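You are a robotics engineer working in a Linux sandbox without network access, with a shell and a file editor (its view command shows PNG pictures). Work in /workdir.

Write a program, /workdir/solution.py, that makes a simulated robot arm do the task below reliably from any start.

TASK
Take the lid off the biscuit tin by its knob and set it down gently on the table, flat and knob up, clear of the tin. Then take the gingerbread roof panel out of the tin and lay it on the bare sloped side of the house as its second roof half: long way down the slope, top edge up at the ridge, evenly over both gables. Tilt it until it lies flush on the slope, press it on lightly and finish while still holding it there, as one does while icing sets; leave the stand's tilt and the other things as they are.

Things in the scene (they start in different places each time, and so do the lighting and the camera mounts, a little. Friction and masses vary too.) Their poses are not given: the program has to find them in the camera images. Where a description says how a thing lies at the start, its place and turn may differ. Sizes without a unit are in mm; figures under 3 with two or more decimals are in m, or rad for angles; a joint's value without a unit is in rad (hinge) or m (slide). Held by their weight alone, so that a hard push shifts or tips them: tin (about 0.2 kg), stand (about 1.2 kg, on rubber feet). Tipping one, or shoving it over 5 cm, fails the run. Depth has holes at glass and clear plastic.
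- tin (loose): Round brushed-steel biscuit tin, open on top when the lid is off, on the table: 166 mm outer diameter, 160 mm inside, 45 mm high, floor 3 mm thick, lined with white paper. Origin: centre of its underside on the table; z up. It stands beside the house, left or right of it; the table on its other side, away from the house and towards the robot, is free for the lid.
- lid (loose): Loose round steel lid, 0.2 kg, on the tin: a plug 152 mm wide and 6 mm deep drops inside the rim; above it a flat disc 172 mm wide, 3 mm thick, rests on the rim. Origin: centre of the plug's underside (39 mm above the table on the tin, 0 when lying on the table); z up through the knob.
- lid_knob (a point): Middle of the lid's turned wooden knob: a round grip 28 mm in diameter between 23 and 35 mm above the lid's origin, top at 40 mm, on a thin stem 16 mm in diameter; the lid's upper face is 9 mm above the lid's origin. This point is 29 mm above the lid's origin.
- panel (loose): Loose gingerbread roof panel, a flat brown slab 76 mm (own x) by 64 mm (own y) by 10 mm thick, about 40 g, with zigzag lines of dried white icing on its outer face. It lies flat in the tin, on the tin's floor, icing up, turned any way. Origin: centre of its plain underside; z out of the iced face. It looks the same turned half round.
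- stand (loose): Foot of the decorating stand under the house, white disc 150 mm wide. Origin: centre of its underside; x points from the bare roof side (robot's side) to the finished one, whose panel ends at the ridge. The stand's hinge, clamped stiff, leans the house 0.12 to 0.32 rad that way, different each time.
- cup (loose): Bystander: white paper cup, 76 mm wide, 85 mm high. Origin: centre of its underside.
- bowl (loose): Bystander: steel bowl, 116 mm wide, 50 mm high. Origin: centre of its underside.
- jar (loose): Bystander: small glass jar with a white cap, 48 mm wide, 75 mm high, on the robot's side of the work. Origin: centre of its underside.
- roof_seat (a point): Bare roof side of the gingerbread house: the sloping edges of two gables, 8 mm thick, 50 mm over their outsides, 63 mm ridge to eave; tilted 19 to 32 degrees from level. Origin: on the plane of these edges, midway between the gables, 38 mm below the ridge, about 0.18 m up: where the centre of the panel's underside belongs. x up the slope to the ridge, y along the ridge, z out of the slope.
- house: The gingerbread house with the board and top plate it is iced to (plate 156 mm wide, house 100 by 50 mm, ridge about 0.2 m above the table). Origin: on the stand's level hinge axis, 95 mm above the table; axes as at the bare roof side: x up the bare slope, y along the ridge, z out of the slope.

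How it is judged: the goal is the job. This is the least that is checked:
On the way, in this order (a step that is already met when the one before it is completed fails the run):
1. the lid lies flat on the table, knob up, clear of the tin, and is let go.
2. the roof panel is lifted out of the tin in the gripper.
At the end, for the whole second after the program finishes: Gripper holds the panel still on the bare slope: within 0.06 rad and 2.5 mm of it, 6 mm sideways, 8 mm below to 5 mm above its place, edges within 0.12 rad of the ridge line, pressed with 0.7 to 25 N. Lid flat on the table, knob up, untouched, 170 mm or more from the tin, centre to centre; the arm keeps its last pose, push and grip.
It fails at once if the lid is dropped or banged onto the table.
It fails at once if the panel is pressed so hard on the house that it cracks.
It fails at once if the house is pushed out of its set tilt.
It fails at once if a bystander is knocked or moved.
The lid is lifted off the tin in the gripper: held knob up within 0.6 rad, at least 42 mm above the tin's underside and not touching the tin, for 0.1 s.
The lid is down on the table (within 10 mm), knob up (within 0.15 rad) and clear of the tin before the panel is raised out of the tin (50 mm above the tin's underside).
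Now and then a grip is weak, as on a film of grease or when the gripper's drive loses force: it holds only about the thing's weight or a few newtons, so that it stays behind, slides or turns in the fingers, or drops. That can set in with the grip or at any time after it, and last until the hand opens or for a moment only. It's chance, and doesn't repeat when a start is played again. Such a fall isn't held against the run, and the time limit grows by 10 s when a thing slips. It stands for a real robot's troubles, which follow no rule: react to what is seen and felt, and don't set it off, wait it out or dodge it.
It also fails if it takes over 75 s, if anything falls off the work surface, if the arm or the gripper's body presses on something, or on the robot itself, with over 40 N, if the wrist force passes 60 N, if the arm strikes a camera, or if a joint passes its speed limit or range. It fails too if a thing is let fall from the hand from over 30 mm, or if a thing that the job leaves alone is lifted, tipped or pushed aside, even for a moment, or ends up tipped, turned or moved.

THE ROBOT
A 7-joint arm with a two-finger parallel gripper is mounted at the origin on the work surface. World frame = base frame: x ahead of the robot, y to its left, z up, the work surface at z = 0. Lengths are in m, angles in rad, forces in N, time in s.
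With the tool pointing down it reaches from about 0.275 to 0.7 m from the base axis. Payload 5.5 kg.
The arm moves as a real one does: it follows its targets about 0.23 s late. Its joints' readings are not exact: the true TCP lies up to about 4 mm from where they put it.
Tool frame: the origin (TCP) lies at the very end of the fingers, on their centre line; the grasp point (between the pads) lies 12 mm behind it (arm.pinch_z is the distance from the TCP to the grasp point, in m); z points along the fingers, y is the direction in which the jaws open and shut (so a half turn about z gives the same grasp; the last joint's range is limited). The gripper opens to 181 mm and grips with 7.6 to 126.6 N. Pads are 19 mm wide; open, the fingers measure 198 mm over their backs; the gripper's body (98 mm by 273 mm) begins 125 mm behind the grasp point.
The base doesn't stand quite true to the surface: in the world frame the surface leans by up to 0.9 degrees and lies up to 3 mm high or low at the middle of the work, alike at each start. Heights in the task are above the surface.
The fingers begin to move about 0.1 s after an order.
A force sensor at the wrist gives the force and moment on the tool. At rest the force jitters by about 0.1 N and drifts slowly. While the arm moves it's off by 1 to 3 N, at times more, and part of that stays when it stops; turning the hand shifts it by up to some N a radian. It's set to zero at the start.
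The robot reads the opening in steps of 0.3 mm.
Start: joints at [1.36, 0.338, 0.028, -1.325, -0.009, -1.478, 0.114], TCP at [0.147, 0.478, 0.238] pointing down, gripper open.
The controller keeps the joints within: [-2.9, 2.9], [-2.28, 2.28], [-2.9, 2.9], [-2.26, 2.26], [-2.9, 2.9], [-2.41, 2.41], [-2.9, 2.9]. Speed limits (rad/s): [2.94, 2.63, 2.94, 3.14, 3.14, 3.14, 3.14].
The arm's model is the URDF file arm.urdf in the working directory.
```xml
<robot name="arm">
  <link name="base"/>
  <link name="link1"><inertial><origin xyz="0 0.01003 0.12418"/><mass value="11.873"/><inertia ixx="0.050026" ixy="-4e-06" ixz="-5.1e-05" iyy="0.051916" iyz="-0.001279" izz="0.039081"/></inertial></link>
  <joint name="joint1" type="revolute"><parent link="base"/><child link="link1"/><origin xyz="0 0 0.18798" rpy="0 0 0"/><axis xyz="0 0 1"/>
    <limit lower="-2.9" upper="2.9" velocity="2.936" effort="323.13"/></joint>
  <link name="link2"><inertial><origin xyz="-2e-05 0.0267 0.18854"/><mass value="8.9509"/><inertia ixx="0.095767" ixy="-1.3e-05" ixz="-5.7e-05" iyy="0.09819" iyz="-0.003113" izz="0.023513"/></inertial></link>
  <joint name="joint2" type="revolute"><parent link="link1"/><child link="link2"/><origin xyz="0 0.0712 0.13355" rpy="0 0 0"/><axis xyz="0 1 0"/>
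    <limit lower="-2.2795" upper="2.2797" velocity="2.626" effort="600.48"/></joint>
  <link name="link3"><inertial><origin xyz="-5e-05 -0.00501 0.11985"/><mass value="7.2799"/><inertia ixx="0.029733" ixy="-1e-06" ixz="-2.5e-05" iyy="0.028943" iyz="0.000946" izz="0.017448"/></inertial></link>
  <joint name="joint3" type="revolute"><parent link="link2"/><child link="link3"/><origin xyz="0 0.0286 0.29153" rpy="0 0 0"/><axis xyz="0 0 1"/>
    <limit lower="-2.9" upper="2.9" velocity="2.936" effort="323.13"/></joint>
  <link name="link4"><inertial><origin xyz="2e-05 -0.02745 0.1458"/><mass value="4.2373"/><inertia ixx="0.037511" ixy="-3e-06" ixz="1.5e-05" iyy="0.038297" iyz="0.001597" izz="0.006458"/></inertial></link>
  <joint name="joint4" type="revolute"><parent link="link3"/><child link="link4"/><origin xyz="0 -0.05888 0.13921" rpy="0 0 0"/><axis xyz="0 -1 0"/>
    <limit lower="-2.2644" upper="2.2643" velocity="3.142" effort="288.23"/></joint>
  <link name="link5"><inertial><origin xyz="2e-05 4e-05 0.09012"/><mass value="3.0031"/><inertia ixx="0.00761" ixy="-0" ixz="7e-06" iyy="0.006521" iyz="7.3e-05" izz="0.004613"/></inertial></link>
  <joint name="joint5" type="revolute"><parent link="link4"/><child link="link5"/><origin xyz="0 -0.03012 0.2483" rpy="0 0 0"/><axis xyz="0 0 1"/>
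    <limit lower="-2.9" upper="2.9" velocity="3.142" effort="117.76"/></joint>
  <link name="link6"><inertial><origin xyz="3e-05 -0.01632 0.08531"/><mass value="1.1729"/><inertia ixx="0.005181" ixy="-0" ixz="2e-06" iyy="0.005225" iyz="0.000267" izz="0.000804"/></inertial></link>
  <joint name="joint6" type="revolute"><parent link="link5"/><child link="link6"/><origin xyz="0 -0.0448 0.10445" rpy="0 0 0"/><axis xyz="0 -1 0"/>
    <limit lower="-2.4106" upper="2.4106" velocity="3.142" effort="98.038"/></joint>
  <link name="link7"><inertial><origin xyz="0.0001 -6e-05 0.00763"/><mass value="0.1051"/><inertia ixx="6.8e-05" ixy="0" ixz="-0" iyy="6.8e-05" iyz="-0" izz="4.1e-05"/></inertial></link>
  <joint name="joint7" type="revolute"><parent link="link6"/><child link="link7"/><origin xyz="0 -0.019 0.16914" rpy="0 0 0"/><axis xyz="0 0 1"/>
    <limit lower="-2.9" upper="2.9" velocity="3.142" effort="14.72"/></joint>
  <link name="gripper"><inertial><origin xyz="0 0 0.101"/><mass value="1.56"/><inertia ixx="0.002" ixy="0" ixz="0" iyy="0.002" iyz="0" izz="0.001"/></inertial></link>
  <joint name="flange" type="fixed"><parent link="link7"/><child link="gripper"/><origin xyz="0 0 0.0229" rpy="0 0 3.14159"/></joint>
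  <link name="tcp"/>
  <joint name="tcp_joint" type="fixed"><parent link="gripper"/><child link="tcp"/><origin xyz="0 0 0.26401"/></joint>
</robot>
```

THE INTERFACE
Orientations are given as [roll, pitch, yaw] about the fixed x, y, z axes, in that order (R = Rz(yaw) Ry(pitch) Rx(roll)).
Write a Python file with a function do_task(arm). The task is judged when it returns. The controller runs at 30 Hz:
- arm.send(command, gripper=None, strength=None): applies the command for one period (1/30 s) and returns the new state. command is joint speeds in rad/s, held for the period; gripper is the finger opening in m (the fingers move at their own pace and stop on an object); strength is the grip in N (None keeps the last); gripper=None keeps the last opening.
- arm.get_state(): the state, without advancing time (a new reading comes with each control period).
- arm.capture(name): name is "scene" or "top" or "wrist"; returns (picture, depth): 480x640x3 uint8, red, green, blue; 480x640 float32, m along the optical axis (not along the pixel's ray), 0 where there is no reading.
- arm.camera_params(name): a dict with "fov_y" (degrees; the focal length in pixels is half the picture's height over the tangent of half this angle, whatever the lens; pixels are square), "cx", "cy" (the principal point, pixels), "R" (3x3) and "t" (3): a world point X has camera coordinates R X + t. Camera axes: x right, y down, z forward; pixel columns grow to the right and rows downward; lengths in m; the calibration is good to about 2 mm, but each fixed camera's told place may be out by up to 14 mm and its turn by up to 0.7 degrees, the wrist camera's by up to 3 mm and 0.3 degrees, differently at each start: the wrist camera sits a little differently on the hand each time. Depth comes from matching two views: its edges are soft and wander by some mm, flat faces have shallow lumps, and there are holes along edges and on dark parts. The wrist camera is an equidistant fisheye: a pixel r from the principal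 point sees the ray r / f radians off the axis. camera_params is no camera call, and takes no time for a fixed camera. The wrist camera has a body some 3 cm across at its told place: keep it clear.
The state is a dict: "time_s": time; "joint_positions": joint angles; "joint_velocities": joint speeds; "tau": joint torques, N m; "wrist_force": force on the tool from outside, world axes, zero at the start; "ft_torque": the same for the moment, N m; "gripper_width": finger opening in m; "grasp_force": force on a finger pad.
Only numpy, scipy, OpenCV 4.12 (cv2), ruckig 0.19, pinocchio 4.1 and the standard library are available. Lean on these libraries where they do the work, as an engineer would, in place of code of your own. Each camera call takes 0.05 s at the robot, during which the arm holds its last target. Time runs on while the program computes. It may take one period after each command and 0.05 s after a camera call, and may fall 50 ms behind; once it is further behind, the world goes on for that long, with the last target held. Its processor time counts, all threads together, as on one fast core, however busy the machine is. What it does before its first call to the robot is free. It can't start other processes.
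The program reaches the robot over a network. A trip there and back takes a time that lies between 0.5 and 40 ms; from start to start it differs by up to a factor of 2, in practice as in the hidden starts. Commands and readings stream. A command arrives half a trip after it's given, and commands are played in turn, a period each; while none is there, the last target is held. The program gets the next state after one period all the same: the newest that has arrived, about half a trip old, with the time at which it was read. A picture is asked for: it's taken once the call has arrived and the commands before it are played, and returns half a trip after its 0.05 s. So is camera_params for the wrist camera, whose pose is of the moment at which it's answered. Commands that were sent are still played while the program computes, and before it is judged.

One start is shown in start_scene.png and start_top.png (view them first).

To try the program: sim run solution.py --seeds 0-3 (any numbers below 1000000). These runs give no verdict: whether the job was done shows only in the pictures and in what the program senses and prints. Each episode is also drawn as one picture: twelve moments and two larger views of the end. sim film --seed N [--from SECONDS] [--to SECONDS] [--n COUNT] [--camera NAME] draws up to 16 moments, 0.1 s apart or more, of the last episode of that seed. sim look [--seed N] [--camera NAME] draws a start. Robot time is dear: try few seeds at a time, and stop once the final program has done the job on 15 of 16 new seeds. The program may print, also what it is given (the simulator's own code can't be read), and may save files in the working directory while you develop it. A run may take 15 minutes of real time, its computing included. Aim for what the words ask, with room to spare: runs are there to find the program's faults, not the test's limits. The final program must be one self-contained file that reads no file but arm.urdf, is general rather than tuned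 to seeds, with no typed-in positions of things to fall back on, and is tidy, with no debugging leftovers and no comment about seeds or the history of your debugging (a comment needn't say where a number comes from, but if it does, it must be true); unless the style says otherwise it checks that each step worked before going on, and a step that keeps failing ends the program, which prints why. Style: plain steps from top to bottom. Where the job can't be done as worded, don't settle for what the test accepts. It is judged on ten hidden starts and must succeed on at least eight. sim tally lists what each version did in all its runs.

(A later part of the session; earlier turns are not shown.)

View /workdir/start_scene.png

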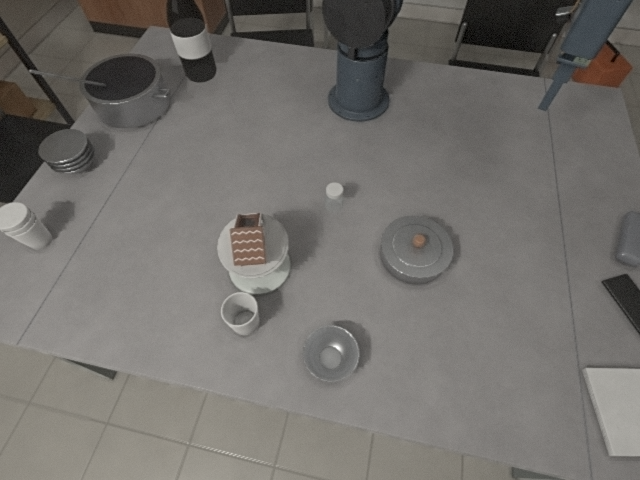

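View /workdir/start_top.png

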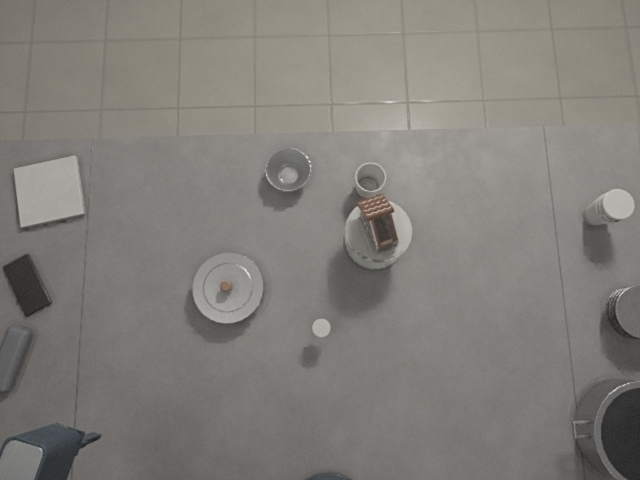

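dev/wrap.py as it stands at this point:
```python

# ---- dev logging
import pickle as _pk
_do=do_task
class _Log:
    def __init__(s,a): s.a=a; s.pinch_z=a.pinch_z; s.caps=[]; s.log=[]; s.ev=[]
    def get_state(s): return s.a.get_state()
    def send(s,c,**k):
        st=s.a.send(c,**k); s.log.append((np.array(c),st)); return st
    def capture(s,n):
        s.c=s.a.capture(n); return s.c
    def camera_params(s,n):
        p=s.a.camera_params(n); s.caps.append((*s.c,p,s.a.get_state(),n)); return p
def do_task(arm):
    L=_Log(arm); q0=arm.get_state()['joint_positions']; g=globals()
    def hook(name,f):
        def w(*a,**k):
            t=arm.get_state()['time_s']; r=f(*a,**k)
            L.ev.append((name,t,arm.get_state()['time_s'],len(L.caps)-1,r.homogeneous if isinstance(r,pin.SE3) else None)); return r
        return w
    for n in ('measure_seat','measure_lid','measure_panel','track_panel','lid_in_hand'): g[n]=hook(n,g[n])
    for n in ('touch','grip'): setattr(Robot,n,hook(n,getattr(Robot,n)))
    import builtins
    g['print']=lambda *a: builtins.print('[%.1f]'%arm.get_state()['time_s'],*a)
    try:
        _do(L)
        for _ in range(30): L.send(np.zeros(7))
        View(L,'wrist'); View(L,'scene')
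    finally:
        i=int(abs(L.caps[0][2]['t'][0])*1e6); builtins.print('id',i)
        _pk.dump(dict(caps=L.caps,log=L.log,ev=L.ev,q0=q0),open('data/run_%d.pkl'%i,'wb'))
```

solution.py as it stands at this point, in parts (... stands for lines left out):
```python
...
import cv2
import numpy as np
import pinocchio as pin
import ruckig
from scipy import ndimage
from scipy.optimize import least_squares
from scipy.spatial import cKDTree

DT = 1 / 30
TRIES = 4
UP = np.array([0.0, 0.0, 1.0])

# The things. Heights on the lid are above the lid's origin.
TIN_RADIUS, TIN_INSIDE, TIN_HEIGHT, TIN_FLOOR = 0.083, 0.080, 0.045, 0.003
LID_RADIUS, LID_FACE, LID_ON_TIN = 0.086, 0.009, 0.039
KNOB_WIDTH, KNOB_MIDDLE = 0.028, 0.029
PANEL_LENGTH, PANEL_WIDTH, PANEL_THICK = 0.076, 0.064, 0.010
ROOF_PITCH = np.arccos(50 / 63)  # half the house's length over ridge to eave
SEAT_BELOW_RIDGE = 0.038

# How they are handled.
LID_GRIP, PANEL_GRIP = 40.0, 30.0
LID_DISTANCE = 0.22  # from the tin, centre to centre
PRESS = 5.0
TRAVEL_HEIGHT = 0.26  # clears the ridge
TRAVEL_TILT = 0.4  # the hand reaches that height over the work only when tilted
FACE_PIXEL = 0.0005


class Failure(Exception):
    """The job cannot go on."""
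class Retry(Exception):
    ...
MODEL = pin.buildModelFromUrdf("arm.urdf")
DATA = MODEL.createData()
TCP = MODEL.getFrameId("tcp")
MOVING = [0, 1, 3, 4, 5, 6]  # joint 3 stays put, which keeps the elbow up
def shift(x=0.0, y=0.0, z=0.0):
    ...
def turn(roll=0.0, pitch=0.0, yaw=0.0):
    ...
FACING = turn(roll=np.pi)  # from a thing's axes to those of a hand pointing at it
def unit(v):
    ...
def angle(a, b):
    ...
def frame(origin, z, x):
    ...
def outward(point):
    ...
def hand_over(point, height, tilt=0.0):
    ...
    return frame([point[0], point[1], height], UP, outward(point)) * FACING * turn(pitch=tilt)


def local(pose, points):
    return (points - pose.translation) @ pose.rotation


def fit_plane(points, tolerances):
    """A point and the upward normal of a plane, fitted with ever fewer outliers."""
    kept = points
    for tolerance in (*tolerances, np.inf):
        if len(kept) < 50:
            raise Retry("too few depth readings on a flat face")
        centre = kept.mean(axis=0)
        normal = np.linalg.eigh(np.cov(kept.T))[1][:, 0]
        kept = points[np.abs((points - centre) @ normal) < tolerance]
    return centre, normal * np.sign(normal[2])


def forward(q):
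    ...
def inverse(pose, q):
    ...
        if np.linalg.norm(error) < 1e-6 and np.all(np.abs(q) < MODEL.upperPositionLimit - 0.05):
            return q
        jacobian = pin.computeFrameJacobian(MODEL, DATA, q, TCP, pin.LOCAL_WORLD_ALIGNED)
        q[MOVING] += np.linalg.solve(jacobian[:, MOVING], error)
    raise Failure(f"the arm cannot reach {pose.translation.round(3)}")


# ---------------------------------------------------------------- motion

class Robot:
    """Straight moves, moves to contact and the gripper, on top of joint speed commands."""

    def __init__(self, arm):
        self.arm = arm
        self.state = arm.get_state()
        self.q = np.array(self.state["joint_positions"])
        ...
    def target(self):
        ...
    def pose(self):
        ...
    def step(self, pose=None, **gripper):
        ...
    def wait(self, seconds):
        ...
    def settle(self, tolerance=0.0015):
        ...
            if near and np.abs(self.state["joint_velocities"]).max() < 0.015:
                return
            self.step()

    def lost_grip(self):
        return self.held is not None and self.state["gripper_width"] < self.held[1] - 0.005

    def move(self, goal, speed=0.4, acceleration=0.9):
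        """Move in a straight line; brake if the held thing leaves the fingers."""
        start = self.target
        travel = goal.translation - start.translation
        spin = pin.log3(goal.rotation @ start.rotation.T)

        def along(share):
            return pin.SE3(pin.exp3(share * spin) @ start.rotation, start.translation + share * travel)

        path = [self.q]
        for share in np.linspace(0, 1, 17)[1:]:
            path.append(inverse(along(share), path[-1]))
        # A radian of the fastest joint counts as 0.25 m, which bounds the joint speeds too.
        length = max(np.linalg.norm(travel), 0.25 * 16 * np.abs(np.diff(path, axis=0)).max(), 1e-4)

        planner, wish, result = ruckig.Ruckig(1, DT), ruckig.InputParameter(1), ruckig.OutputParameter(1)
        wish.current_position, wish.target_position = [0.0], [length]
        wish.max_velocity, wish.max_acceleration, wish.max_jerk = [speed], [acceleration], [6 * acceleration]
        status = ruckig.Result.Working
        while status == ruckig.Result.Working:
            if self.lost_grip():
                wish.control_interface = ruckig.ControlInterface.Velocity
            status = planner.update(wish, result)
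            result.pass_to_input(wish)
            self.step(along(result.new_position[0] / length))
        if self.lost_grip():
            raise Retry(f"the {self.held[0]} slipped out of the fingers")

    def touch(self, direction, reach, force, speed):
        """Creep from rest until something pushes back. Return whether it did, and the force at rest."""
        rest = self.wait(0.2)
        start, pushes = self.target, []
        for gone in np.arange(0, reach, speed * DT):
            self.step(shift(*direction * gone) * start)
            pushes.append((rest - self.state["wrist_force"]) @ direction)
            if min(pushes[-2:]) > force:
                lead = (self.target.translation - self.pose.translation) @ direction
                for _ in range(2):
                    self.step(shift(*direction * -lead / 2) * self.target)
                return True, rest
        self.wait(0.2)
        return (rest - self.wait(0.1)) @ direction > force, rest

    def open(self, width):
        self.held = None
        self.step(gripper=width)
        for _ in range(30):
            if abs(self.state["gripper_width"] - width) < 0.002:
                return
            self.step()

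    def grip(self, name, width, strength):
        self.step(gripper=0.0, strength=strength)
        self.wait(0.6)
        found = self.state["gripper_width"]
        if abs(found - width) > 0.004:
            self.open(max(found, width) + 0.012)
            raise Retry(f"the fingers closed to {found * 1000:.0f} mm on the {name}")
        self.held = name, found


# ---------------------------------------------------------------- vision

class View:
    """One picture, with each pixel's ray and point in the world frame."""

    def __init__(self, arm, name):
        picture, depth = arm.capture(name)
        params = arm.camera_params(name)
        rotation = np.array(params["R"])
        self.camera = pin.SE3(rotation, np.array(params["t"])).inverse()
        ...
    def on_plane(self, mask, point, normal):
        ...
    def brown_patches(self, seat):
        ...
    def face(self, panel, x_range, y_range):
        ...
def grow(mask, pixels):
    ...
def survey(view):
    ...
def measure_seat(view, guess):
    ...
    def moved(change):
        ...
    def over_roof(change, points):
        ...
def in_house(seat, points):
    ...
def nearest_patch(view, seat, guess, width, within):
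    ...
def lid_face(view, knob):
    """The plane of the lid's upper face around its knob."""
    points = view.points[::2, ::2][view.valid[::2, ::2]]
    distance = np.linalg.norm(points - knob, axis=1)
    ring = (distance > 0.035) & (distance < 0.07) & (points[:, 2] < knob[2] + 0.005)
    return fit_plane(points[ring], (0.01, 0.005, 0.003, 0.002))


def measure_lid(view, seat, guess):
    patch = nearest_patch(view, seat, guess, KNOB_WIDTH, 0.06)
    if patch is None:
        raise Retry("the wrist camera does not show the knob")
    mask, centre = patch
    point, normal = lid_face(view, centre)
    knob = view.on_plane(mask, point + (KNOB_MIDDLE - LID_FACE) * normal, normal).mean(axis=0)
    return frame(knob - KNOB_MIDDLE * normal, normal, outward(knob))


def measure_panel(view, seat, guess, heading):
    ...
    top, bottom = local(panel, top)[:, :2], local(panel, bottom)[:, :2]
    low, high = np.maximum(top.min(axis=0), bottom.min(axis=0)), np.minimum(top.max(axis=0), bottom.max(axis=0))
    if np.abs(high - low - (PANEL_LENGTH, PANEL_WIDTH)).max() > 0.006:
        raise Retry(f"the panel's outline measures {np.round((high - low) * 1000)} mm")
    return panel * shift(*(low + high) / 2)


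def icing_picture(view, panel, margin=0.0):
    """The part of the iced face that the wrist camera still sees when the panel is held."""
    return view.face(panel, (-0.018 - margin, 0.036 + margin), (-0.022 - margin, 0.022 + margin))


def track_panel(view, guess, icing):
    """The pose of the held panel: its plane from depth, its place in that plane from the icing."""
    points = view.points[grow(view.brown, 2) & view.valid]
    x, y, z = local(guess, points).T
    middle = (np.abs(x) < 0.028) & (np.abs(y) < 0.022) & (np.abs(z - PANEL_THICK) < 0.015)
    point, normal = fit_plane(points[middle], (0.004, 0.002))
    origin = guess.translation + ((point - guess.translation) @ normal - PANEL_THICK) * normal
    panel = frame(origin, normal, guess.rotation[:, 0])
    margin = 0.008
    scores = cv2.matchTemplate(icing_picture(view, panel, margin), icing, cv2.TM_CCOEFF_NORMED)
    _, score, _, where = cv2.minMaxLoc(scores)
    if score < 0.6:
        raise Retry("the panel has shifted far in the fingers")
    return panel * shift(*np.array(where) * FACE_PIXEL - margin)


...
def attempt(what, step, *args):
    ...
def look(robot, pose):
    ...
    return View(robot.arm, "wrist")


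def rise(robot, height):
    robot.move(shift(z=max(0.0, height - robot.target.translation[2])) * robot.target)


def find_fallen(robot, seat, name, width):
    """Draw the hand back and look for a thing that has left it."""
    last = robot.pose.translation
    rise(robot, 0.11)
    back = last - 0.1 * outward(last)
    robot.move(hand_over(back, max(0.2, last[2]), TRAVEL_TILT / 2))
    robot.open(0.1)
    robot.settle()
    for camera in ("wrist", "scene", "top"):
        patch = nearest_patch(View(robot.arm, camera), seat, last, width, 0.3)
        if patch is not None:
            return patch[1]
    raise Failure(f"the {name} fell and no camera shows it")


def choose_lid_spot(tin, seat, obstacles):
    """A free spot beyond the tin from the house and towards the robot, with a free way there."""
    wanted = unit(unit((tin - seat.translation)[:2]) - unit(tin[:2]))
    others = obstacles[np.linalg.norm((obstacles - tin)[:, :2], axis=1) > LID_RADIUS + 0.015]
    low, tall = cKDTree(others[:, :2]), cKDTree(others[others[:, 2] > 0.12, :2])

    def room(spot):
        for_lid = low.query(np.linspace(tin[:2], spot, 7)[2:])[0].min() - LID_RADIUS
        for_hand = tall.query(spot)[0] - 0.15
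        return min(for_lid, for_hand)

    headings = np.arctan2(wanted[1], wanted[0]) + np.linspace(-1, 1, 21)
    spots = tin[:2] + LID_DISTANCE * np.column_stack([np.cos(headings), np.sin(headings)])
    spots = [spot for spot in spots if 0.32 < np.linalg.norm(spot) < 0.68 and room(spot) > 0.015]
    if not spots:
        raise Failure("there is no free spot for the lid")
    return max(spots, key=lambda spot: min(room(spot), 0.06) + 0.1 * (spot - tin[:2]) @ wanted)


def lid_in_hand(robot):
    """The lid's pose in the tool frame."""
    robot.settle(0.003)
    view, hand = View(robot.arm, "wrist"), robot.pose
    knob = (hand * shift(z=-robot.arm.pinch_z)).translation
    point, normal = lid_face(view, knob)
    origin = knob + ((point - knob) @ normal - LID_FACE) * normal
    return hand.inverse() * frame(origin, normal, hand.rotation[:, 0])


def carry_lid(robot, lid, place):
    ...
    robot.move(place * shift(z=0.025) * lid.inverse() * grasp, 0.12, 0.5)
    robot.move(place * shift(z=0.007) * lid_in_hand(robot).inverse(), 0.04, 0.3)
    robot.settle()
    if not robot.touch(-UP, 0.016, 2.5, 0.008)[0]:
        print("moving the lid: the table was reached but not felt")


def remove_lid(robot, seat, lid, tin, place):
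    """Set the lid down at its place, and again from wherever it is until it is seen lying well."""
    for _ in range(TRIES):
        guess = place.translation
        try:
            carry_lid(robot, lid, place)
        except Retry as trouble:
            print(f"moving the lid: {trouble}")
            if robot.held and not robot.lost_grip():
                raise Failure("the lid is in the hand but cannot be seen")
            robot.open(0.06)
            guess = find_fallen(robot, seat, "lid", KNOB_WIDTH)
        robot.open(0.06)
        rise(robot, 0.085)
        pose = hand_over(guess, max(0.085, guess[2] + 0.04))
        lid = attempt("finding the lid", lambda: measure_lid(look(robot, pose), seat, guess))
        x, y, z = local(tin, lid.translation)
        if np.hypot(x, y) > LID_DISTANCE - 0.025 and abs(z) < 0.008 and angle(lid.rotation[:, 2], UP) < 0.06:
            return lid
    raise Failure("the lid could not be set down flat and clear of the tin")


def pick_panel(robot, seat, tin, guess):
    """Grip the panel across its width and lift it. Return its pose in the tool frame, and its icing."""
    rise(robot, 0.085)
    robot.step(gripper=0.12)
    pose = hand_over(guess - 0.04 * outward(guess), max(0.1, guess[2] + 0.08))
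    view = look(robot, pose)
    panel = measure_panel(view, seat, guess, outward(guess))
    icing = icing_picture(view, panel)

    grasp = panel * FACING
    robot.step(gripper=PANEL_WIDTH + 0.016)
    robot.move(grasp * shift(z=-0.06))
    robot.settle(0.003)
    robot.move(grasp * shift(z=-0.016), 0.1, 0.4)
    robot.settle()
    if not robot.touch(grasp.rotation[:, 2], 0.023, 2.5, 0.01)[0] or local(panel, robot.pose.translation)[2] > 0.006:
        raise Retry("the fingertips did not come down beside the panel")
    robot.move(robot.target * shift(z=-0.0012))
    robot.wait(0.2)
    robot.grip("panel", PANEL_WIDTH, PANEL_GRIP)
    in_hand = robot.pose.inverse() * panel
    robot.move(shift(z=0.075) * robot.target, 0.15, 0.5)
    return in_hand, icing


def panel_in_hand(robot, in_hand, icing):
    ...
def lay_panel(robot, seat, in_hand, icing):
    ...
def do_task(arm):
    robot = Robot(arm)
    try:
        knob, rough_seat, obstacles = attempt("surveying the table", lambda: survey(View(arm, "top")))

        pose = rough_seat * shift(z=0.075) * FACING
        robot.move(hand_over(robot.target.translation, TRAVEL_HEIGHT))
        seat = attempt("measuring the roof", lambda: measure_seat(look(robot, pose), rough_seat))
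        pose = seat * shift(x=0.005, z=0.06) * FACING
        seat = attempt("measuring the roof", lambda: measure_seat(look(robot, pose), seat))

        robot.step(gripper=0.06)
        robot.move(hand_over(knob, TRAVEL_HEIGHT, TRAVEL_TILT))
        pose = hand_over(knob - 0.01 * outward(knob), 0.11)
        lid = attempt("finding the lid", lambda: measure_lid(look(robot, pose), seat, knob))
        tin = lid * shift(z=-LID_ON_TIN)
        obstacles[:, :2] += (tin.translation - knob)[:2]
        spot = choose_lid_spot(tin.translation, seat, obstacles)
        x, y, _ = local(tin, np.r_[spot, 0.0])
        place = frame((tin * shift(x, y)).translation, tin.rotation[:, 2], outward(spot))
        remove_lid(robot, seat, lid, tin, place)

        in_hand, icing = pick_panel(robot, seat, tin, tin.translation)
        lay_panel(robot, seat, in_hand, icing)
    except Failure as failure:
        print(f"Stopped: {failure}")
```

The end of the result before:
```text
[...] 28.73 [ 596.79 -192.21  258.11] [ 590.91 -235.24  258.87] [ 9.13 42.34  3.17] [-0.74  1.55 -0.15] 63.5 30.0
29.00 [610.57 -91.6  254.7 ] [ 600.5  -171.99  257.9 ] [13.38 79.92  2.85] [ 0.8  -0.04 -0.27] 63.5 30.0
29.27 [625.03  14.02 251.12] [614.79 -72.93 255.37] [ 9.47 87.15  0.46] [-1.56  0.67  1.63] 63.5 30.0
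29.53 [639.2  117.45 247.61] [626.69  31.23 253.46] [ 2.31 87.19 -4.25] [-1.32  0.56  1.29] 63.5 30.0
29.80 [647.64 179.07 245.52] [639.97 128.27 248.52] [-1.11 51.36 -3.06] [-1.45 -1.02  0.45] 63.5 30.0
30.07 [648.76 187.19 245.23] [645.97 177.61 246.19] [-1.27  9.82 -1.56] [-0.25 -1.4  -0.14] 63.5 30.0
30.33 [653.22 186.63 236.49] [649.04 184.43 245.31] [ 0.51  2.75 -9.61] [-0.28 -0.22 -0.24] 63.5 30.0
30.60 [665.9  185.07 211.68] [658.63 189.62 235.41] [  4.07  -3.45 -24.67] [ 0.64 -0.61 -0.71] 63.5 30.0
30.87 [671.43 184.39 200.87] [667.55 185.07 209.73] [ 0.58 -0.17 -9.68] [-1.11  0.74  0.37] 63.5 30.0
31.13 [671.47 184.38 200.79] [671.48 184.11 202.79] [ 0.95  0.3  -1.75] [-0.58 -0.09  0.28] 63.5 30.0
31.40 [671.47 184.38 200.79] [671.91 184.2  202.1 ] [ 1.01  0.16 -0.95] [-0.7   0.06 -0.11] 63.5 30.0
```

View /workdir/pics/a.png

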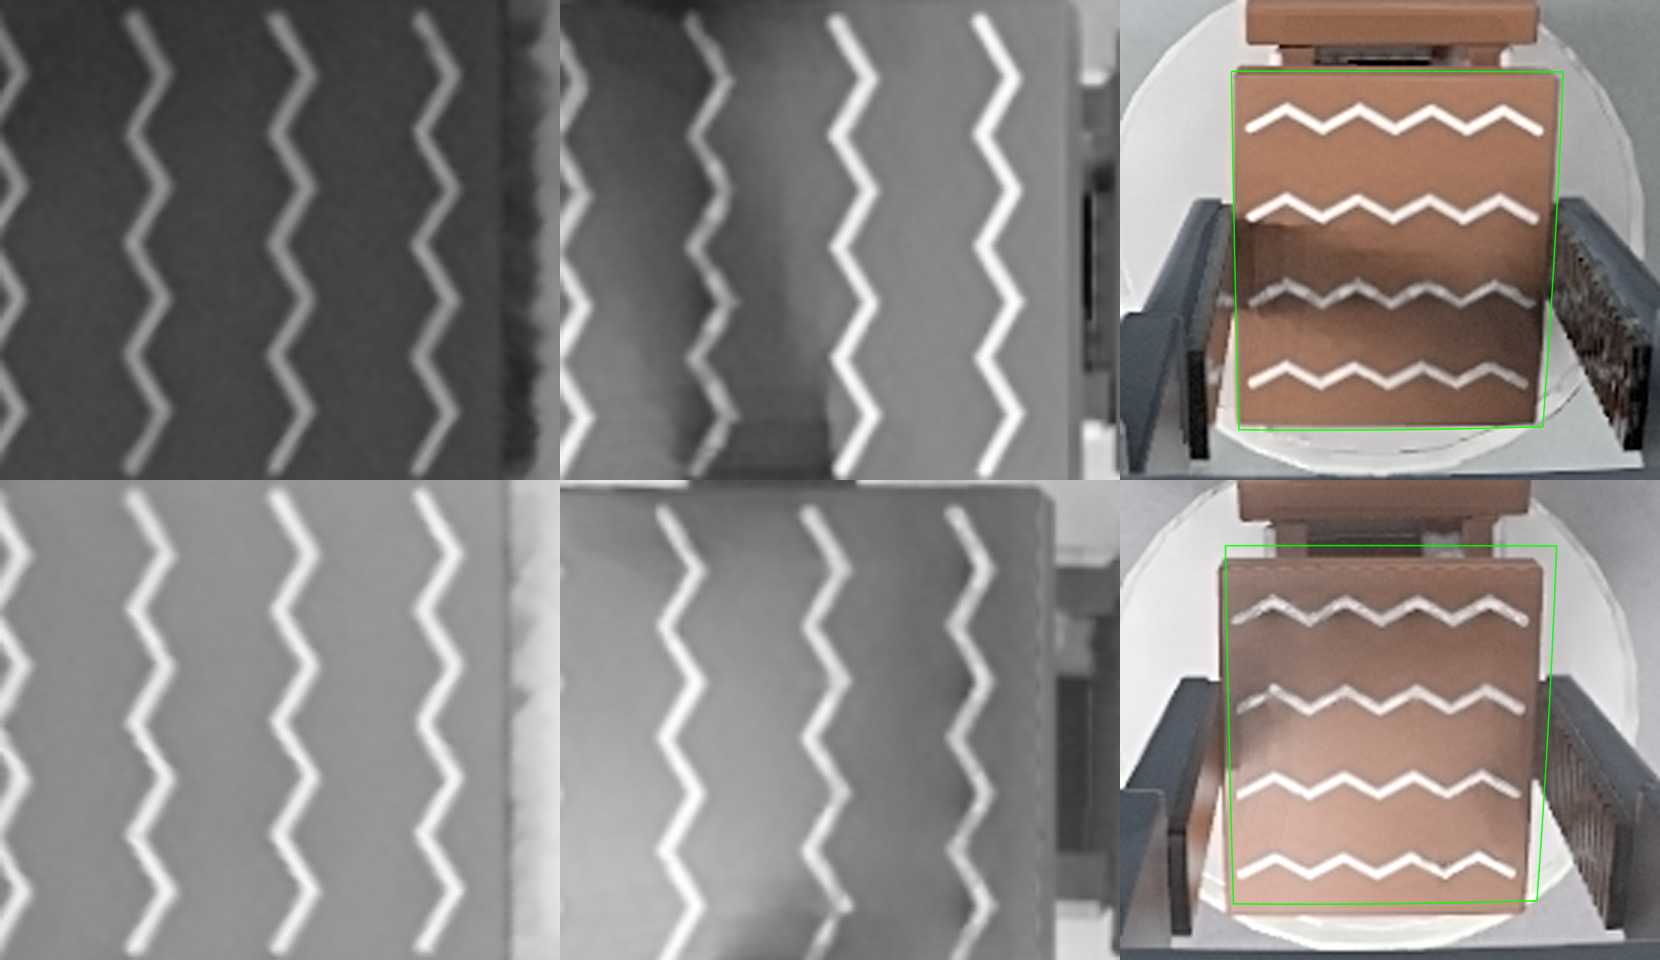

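```bash
cd /workdir; cat > dev/edit.py <<'E'
s=open('solution.py').read()
def rep(a,b):
    global s
    assert s.count(a)==1,a
    s=s.replace(a,b)
def block(a,b,new):
    global s
    i=s.index(a); j=s.index(b,i) if b else len(s)
    s=s[:i]+new+s[j:]
rep('DT = 1 / 30\n','DT = 1 / 30\nLAG = 0.25  # from a target to the reading that shows it reached\n')
rep('TIN_RADIUS, TIN_INSIDE, TIN_HEIGHT, TIN_FLOOR = 0.083, 0.080, 0.045, 0.003','TIN_HEIGHT, TIN_FLOOR = 0.045, 0.003')
rep('PRESS = 5.0\n','TOUCH = 1.5\nPRESS, PRESS_RANGE = 4.5, (2.0, 15.0)\n')
block('    def touch(','    def open(','''    def touch(self, direction, reach, speed):
        """Creep from rest until something pushes back. Return whether it did, and the force at rest.

        Contact is stiff and the joints stick when they reverse, so the speed sets the force that is left.
        """
        rest = self.wait(0.2)
        start, pushes = self.target.translation, [0.0]
        deadline = self.state["time_s"] + reach / speed + 1.5
        while (self.target.translation - start) @ direction < reach and self.state["time_s"] < deadline:
            self.check_grip()
            self.nudge(direction * speed * DT)
            pushes.append((rest - self.state["wrist_force"]) @ direction)
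            if min(pushes[-2:]) > TOUCH:
                self.nudge(-direction * speed * LAG)
                if (rest - self.wait(0.2)) @ direction > 0.8 * TOUCH:
                    return True, rest
        self.nudge(-direction * speed * LAG)
        return (rest - self.wait(0.2)) @ direction > 0.8 * TOUCH, rest

''')
rep('''        if self.lost_grip():
            raise Retry(f"the {self.held[0]} slipped out of the fingers")
''','''        self.check_grip()

    def nudge(self, offset):
        self.step(shift(*offset) * self.target)
''')
rep('''    def move(self''','''    def check_grip(self):
        if self.lost_grip():
            name, self.held = self.held[0], None
            raise Retry(f"the {name} slipped out of the fingers")

    def move(self''')
block('    def grip(','\n\n# ------','''    def grip(self, name, width, strength):
        """Close on a thing, and once more if the pads report too little force."""
        for _ in range(TRIES):
            self.step(gripper=0.0, strength=strength)
            self.wait(0.5)
            found, force = self.state["gripper_width"], self.state["grasp_force"]
            if abs(found - width) < 0.004 and force > strength / 2:
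                self.held = name, found
                return
            print(f"gripping the {name}: closed to {found * 1000:.0f} mm with {force:.0f} N")
            self.open(max(found, width) + 0.01)
            if abs(found - width) > 0.004:
                break
        raise Retry(f"the fingers have no hold on the {name}")
''')
rep('''

# ---------------------------------------------------------------- motion''','''

def reachable(pose):
    """Whether the wrist lies well inside the span of upper arm and forearm."""
    links = [placement.translation[2] for placement in MODEL.jointPlacements]
    wrist = pose * shift(z=-links[7] - MODEL.frames[TCP].placement.translation[2])
    return 0.3 < np.linalg.norm(wrist.translation - sum(links[1:3]) * UP) < sum(links[3:7]) - 0.005


# ---------------------------------------------------------------- motion''')
block('def icing_picture','def track_panel','''def icing_picture(view, panel, margin=0.0):
    """The panel's icing lines, with shadows and sheen filtered out."""
    face = view.face(panel, (-0.033 - margin, 0.033 + margin), (-0.024 - margin, 0.024 + margin))
    lines = cv2.morphologyEx(face, cv2.MORPH_TOPHAT, np.ones((9, 9), np.uint8))
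    return np.minimum(lines / (np.float32(face) + 5), 0.25)


''')
rep('''    margin = 0.008
''','''    margin = 0.012
''')
rep('score < 0.6','score < 0.55')
rep('''def measure_lid(''','''def on_table(view, guess):
    """A pose moved onto the table surface that is seen around it."""
    points = view.points[::4, ::4][view.valid[::4, ::4]]
    x, y, z = local(guess, points).T
    around = (np.hypot(x, y) > 0.11) & (np.hypot(x, y) < 0.2) & (np.abs(z) < 0.012)
    point, normal = fit_plane(points[around], (0.005, 0.003))
    return frame(guess.translation + (point - guess.translation) @ normal * normal, normal, guess.rotation[:, 0])


def measure_lid(''')
block('def find_fallen','def choose_lid_spot','''def find_fallen(robot, seat, name, width):
    """Look for a thing that is not in the hand, and bring the hand high over it."""
    last = robot.pose.translation
    rise(robot, min(last[2] + 0.05, TRAVEL_HEIGHT))
    robot.move(hand_over(last, TRAVEL_HEIGHT, TRAVEL_TILT))
    robot.open(0.12)
    for back in (0.0, 0.15):
        robot.move(hand_over(last - back * outward(last), TRAVEL_HEIGHT, TRAVEL_TILT))
        robot.settle(0.005)
        for camera in ("wrist", "scene", "top"):
            patch = nearest_patch(View(robot.arm, camera), seat, last, width, 0.3)
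            if patch is not None:
                robot.move(hand_over(patch[1], TRAVEL_HEIGHT, TRAVEL_TILT))
                return patch[1]
    raise Failure(f"the {name} fell and no camera shows it")


''')
block('def lid_in_hand',None,'''def find_lid(robot, seat, knob):
    robot.step(gripper=0.06)
    pose = hand_over(knob - 0.01 * outward(knob), max(0.085, knob[2] + 0.04))
    return attempt("finding the lid", lambda: measure_lid(look(robot, pose), seat, knob))


def carry_lid(robot, lid, place):
    """Grip the knob, carry the lid just over the tin's rim and lower it until the table bears it."""
    in_hand = (shift(z=KNOB_MIDDLE) * FACING * shift(z=robot.arm.pinch_z)).inverse()
    grasp = lid * in_hand.inverse()
    robot.move(grasp * shift(z=-0.04))
    robot.move(grasp, 0.08, 0.3)
    robot.settle()
    robot.grip("lid", KNOB_WIDTH, LID_GRIP)

    over_place = place * shift(z=TIN_HEIGHT + 0.022)
    lift = over_place.translation[2] - lid.translation[2] + LID_RADIUS * angle(lid.rotation[:, 2], UP)
    robot.move(shift(z=lift) * grasp, 0.08, 0.3)
    robot.settle(0.003)
    robot.move(over_place * in_hand.inverse(), 0.25, 0.6)
    robot.move(place * shift(z=0.024) * in_hand.inverse(), 0.12, 0.5)
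    robot.settle(0.003)
    robot.check_grip()

    # The lid may have slid or swung in the fingers, so its height over the table is measured afresh.
    view, hand = View(robot.arm, "wrist"), robot.pose
    knob = (hand * shift(z=-robot.arm.pinch_z)).translation
    point, normal = lid_face(view, knob)
    lid = frame(knob + ((point - knob) @ normal - LID_FACE) * normal, normal, hand.rotation[:, 0])
    robot.move(on_table(view, place) * shift(z=0.003) * lid.inverse() * hand, 0.04, 0.3)
    robot.settle()
    if not robot.touch(-UP, 0.014, 0.003)[0]:
        raise Failure("the lid was lowered but the table was not felt")


def remove_lid(robot, seat, lid, tin, place):
    """Set the lid down at its place, and again from wherever it is until it is seen lying well."""
    for _ in range(TRIES):
        try:
            carry_lid(robot, lid, place)
            robot.open(0.06)
            rise(robot, 0.07)
            knob = (place * shift(z=KNOB_MIDDLE)).translation
        except Retry as trouble:
            if robot.held:
                raise Failure(f"the lid cannot be set down: {trouble}")
            print(f"moving the lid: {trouble}")
            robot.open(0.06)
            knob = find_fallen(robot, seat, "lid", KNOB_WIDTH)
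        lid = find_lid(robot, seat, knob)
        x, y, z = local(tin, lid.translation)
        if np.hypot(x, y) > LID_DISTANCE - 0.03 and abs(z) < 0.01 and angle(lid.rotation[:, 2], UP) < 0.06:
            print(f"The lid lies flat, {np.hypot(x, y) * 1000:.0f} mm from the tin.")
            return
    raise Failure("the lid could not be set down flat and clear of the tin")


def choose_panel_grasp(panel, seat, view, obstacles):
    """A grasp across the panel's width, square on if there is room, at which the hand meets nothing else."""
    points = np.vstack([view.points[::2, ::2][view.valid[::2, ::2]], obstacles[obstacles[:, 2] > 0.1]])
    points = points[(local(panel, points)[:, 2] > PANEL_THICK + 0.008) & (points[:, 2] < 0.22)]
    x, y, z = local(view.hand, points).T
    points = points[(np.abs(x) > 0.065) | (np.abs(y) > 0.16) | (z > 0.03)]
    for pitch in (0.0, 0.25, -0.25, 0.5, -0.5):
        for aside in (0.0, 0.004, -0.004):
            grasp = panel * FACING * shift(y=aside) * turn(pitch=pitch)
            x, y, z = local(grasp, points).T
            at_fingers = (np.abs(x) < 0.013) & (np.abs(y) < np.where(z < -0.06, 0.065, 0.051)) & (z < 0)
            at_body = (np.abs(x) < 0.058) & (np.abs(y) < 0.146) & (z < -0.128)
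            if np.sum(at_fingers | at_body) < 15 and reachable(grasp * shift(z=-0.075)):
                return grasp
    raise Failure("the panel lies where the gripper cannot get at it")


class HeldPanel:
    """The panel's pose in the tool frame, kept up to date with the wrist camera."""

    def __init__(self, robot, panel, icing):
        self.robot, self.icing = robot, icing
        self.in_hand = robot.pose.inverse() * panel

    def measure(self):
        self.robot.check_grip()
        view, hand = View(self.robot.arm, "wrist"), self.robot.pose
        panel = track_panel(view, hand * self.in_hand, self.icing)
        self.in_hand = hand.inverse() * panel
        return panel

    def hand_for(self, panel):
        return panel * self.in_hand.inverse()


def grip_panel(robot, seat, guess, obstacles):
    """Measure the panel, lower the fingertips to what it lies on, and grip it across its width."""
    robot.step(gripper=0.16)
    if np.linalg.norm((guess - seat.translation)[:2]) > 0.2:
        view = look(robot, hand_over(guess - 0.03 * outward(guess), max(0.1, guess[2] + 0.07)))
    else:
        view = look(robot, hand_over(guess - 0.06 * outward(guess), TRAVEL_HEIGHT, TRAVEL_TILT))
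    view.hand = robot.pose
    panel = measure_panel(view, seat, guess, outward(guess))
    icing = icing_picture(view, panel)
    if np.mean(icing > 0.12) < 0.03:
        raise Failure("the panel lies icing down, and this program cannot turn it over")

    grasp = choose_panel_grasp(panel, seat, view, obstacles)
    robot.step(gripper=PANEL_WIDTH + 0.016)
    robot.move(grasp * shift(z=-0.07))
    robot.settle(0.003)
    robot.move(grasp * shift(z=-0.007), 0.08, 0.3)
    robot.settle()
    robot.touch(grasp.rotation[:, 2], 0.012, 0.004)
    if local(panel, robot.pose.translation)[2] > 0.006:
        raise Retry("the fingertips did not come down beside the panel")
    robot.grip("panel", PANEL_WIDTH, PANEL_GRIP)
    return HeldPanel(robot, panel, icing)


def carry_panel(robot, seat, panel):
    """Lift the panel out, see that it came along, and bring it over the slope."""
    robot.move(shift(z=0.065) * robot.target, 0.15, 0.5)
    robot.settle(0.004)
    panel.measure()
    over_seat = panel.hand_for(seat * shift(z=0.07))
    if panel.in_hand.translation[2] > 0.006 or not reachable(over_seat):
        raise Retry("the panel sits badly in the fingers")
    robot.move(hand_over(robot.target.translation, TRAVEL_HEIGHT, TRAVEL_TILT))
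    robot.move(over_seat)


def press_panel(robot, seat, panel):
    """Lower the panel flush onto the slope, press it on, and check how it lies."""
    inward = -seat.rotation[:, 2]
    place = seat * shift(x=-0.0015)  # just short of the finished panel, which it must not ride up on
    robot.move(panel.hand_for(place * shift(z=0.022)), 0.12, 0.4)
    robot.settle()
    panel.measure()
    robot.move(panel.hand_for(place * shift(z=0.003)), 0.04, 0.2)
    robot.settle(0.0012)
    touched, rest = robot.touch(inward, 0.006, 0.0012)
    if not touched:
        raise Retry("the slope did not push back")
    for _ in range(6):
        if (rest - robot.wait(0.1)) @ inward > PRESS:
            break
        robot.nudge(0.00005 * inward)
        robot.wait(LAG)

    robot.wait(0.4)
    error = seat.inverse() * panel.measure()
    push = (rest - robot.wait(0.15)) @ inward
    (x, y, z), spin = error.translation * 1000, pin.log3(error.rotation)
    tilt = np.hypot(spin[0], spin[1])
    report = (f"{x:+.1f} mm up the slope, {y:+.1f} mm sideways, {z:+.1f} mm off it, "
              f"tilted {tilt:.3f} rad, turned {spin[2]:+.3f} rad, pressed with {push:.1f} N")
    if not (-5 < x < 2.5 and abs(y) < 3.5 and abs(z) < 2 and tilt < 0.04 and abs(spin[2]) < 0.06
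            and PRESS_RANGE[0] < push < PRESS_RANGE[1]):
        raise Retry(f"it lies {report}")
    print(f"Holding the panel: {report}.")


def put_back(robot, tin, panel):
    """Lay the panel in the tin and let go, for a fresh grip."""
    if robot.target.translation[2] > 0.12:
        robot.move(robot.target * shift(z=-0.05), 0.1, 0.3)
        robot.move(hand_over(tin.translation, TRAVEL_HEIGHT, TRAVEL_TILT), 0.35, 0.6)
    robot.move(hand_over(tin.translation, 0.06), 0.3, 0.6)
    robot.settle(0.003)
    try:
        floor = frame((tin * shift(z=TIN_FLOOR)).translation, tin.rotation[:, 2], panel.measure().rotation[:, 0])
        robot.move(panel.hand_for(floor * shift(z=0.012)), 0.1, 0.4)
        robot.settle()
    except Retry:
        if not robot.held:
            raise
    robot.touch(-UP, robot.target.translation[2] - tin.translation[2], 0.01)
    robot.open(PANEL_WIDTH + 0.016)
    rise(robot, 0.085)


def lay_panel(robot, seat, tin, obstacles):
    """Take the panel to the roof; after a slip, get it back to rest and start over."""
    guess = tin.translation
    for _ in range(TRIES):
        try:
            panel = grip_panel(robot, seat, guess, obstacles)
            carry_panel(robot, seat, panel)
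            press_panel(robot, seat, panel)
            return
        except Retry as trouble:
            print(f"laying the panel: {trouble}")
        if robot.held:
            try:
                put_back(robot, tin, panel)
                guess = tin.translation
                continue
            except Retry as trouble:
                print(f"putting the panel back: {trouble}")
        guess = find_fallen(robot, seat, "panel", PANEL_LENGTH)
    raise Failure(f"the panel could not be laid in {TRIES} tries")


def do_task(arm):
    robot = Robot(arm)
    try:
        # 1. Find the tin and the house from above.
        knob, seat, obstacles = attempt("surveying the table", lambda: survey(View(arm, "top")))

        # 2. Measure the bare slope while the hand is empty: from afar, then squarely and closer.
        rise(robot, TRAVEL_HEIGHT)
        for distance in (0.08, 0.06):
            pose = seat * shift(x=0.01, z=distance) * FACING
            seat = attempt("measuring the roof", lambda: measure_seat(look(robot, pose), seat))

        # 3. Move the lid to a free spot on the table.
        robot.move(hand_over(knob, TRAVEL_HEIGHT, TRAVEL_TILT))
        lid = find_lid(robot, seat, knob)
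        tin = lid * shift(z=-LID_ON_TIN)
        obstacles[:, :2] += (tin.translation - knob)[:2]  # the top camera's offset
        spot = choose_lid_spot(tin.translation, seat, obstacles)
        x, y, _ = local(tin, np.r_[spot, 0.0])
        place = frame((tin * shift(x, y)).translation, tin.rotation[:, 2], outward(spot))
        remove_lid(robot, seat, lid, tin, place)

        # 4. Lay the panel on the slope and keep holding it.
        lay_panel(robot, seat, tin, obstacles)
    except Failure as failure:
        print(f"Stopped: {failure}")
''')
# obstacles for the grasp: model-free, from the survey, with the closed tin swapped for its open wall
block('def choose_panel_grasp','    for pitch in','''def choose_panel_grasp(panel, obstacles):
    """A grasp across the panel's width, square on if there is room, at which the hand meets nothing else."""
    points = obstacles[local(panel, obstacles)[:, 2] > PANEL_THICK]
''')
rep('np.sum(at_fingers | at_body) < 15','np.sum(at_fingers | at_body) < 2')
rep('    view.hand = robot.pose\n','')
rep('choose_panel_grasp(panel, seat, view, obstacles)','choose_panel_grasp(panel, obstacles)')
rep('robot.step(gripper=0.16)','robot.step(gripper=0.12)')
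rep('''    others = obstacles[np.linalg.norm((obstacles - tin)[:, :2], axis=1) > LID_RADIUS + 0.015]
    low, tall = cKDTree(others[:, :2]), cKDTree(others[others[:, 2] > 0.12, :2])''','''    low, tall = cKDTree(obstacles[:, :2]), cKDTree(obstacles[obstacles[:, 2] > 0.12, :2])''')
rep('''offset
        spot =''','''offset
        obstacles = obstacles[np.linalg.norm(local(tin, obstacles)[:, :2], axis=1) > LID_RADIUS + 0.015]
        spot =''')
rep('''        remove_lid(robot, seat, lid, tin, place)
''','''        lid = remove_lid(robot, seat, lid, tin, place)
''')
rep('''        lay_panel(robot, seat, tin, obstacles)
    except''','''        rim, grip = circle(tin, TIN_INSIDE, TIN_HEIGHT), circle(lid, KNOB_WIDTH / 2, KNOB_TOP)
        lay_panel(robot, seat, tin, np.vstack([obstacles, rim, grip]))
    except''')
rep('''from the tin.")
            return
''','''from the tin.")
            return lid
''')
rep('TIN_HEIGHT, TIN_FLOOR = 0.045, 0.003','TIN_INSIDE, TIN_HEIGHT, TIN_FLOOR = 0.080, 0.045, 0.003')
rep('KNOB_WIDTH, KNOB_MIDDLE = 0.028, 0.029','KNOB_WIDTH, KNOB_MIDDLE, KNOB_TOP = 0.028, 0.029, 0.040')
rep('''def fit_plane''','''def circle(pose, radius, height):
    return np.array([(pose * turn(yaw=yaw) * shift(radius, 0, height)).translation
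                     for yaw in np.arange(0, 2 * np.pi, 0.003 / radius)])


def fit_plane''')
open('solution.py','w').write(s)
E
python3 dev/edit.py; sed -i "s/'lid_in_hand'/'on_table'/" dev/wrap.py
python3 - <<'E'
s=open('/workdir/dev/wrap.py').read()
s=s.replace("        View(L,'wrist');","        builtins.print('after',[round(float(-forward(t['joint_positions']).rotation[:,2]@t['wrist_force']),1) for c,t in L.log[-30::7]])\n        View(L,'wrist');")
open('/workdir/dev/wrap.py','w').write(s)
E
cat solution.py dev/wrap.py > dev/run.py; sim run dev/run.py --seeds 1-4
```

```text
seed 1: ran (42.02 s)
  peaks (forces smoothed over 0.04 s; joint_speed as a share of its limit): {'wrist_N': 11.25, 'joint_speed': 0.42}
  printed:
    [18.5] The lid lies flat, 217 mm from the tin.
    [39.6] Holding the panel: -0.6 mm up the slope, -0.0 mm sideways, +0.4 mm off it, tilted 0.007 rad, turned -0.000 rad, pressed with 11.4 N.
    after [11.5, 11.5, 11.6, 11.5, 11.4]
    id 40351
seed 2: ran (40.53 s)
  peaks (forces smoothed over 0.04 s; joint_speed as a share of its limit): {'wrist_N': 12.48, 'joint_speed': 0.33}
  printed:
    [18.4] The lid lies flat, 220 mm from the tin.
    [38.1] Holding the panel: -0.5 mm up the slope, +0.1 mm sideways, +0.4 mm off it, tilted 0.013 rad, turned -0.000 rad, pressed with 12.1 N.
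    after [11.8, 11.9, 12.0, 11.8, 11.9]
    id 59305
seed 3: ran (38.23 s, 0.05 s of it while the program computed)
  peaks (forces smoothed over 0.04 s; joint_speed as a share of its limit): {'wrist_N': 9.91, 'joint_speed': 0.33}
  printed:
    [17.7] The lid lies flat, 219 mm from the tin.
    [35.8] Holding the panel: -1.0 mm up the slope, +0.3 mm sideways, +0.4 mm off it, tilted 0.004 rad, turned +0.000 rad, pressed with 4.6 N.
    after [4.2, 4.4, 3.9, 3.8, 3.7]
    id 3636
seed 4: ran (41.8 s)
  peaks (forces smoothed over 0.04 s; joint_speed as a share of its limit): {'wrist_N': 9.99, 'joint_speed': 0.36}
  printed:
    [18.6] The lid lies flat, 221 mm from the tin.
    [39.4] Holding the panel: -0.6 mm up the slope, -0.4 mm sideways, -0.2 mm off it, tilted 0.013 rad, turned -0.000 rad, pressed with 10.3 N.
    after [9.9, 9.9, 9.8, 10.0, 9.8]
    id 40114
seed 1 drawn, picture: /workdir/pics/film_15_1.png
seed 2 drawn, picture: /workdir/pics/film_15_2.png
seed 3 drawn, picture: /workdir/pics/film_15_3.png
seed 4 drawn, picture: /workdir/pics/film_15_4.png
4 run
```

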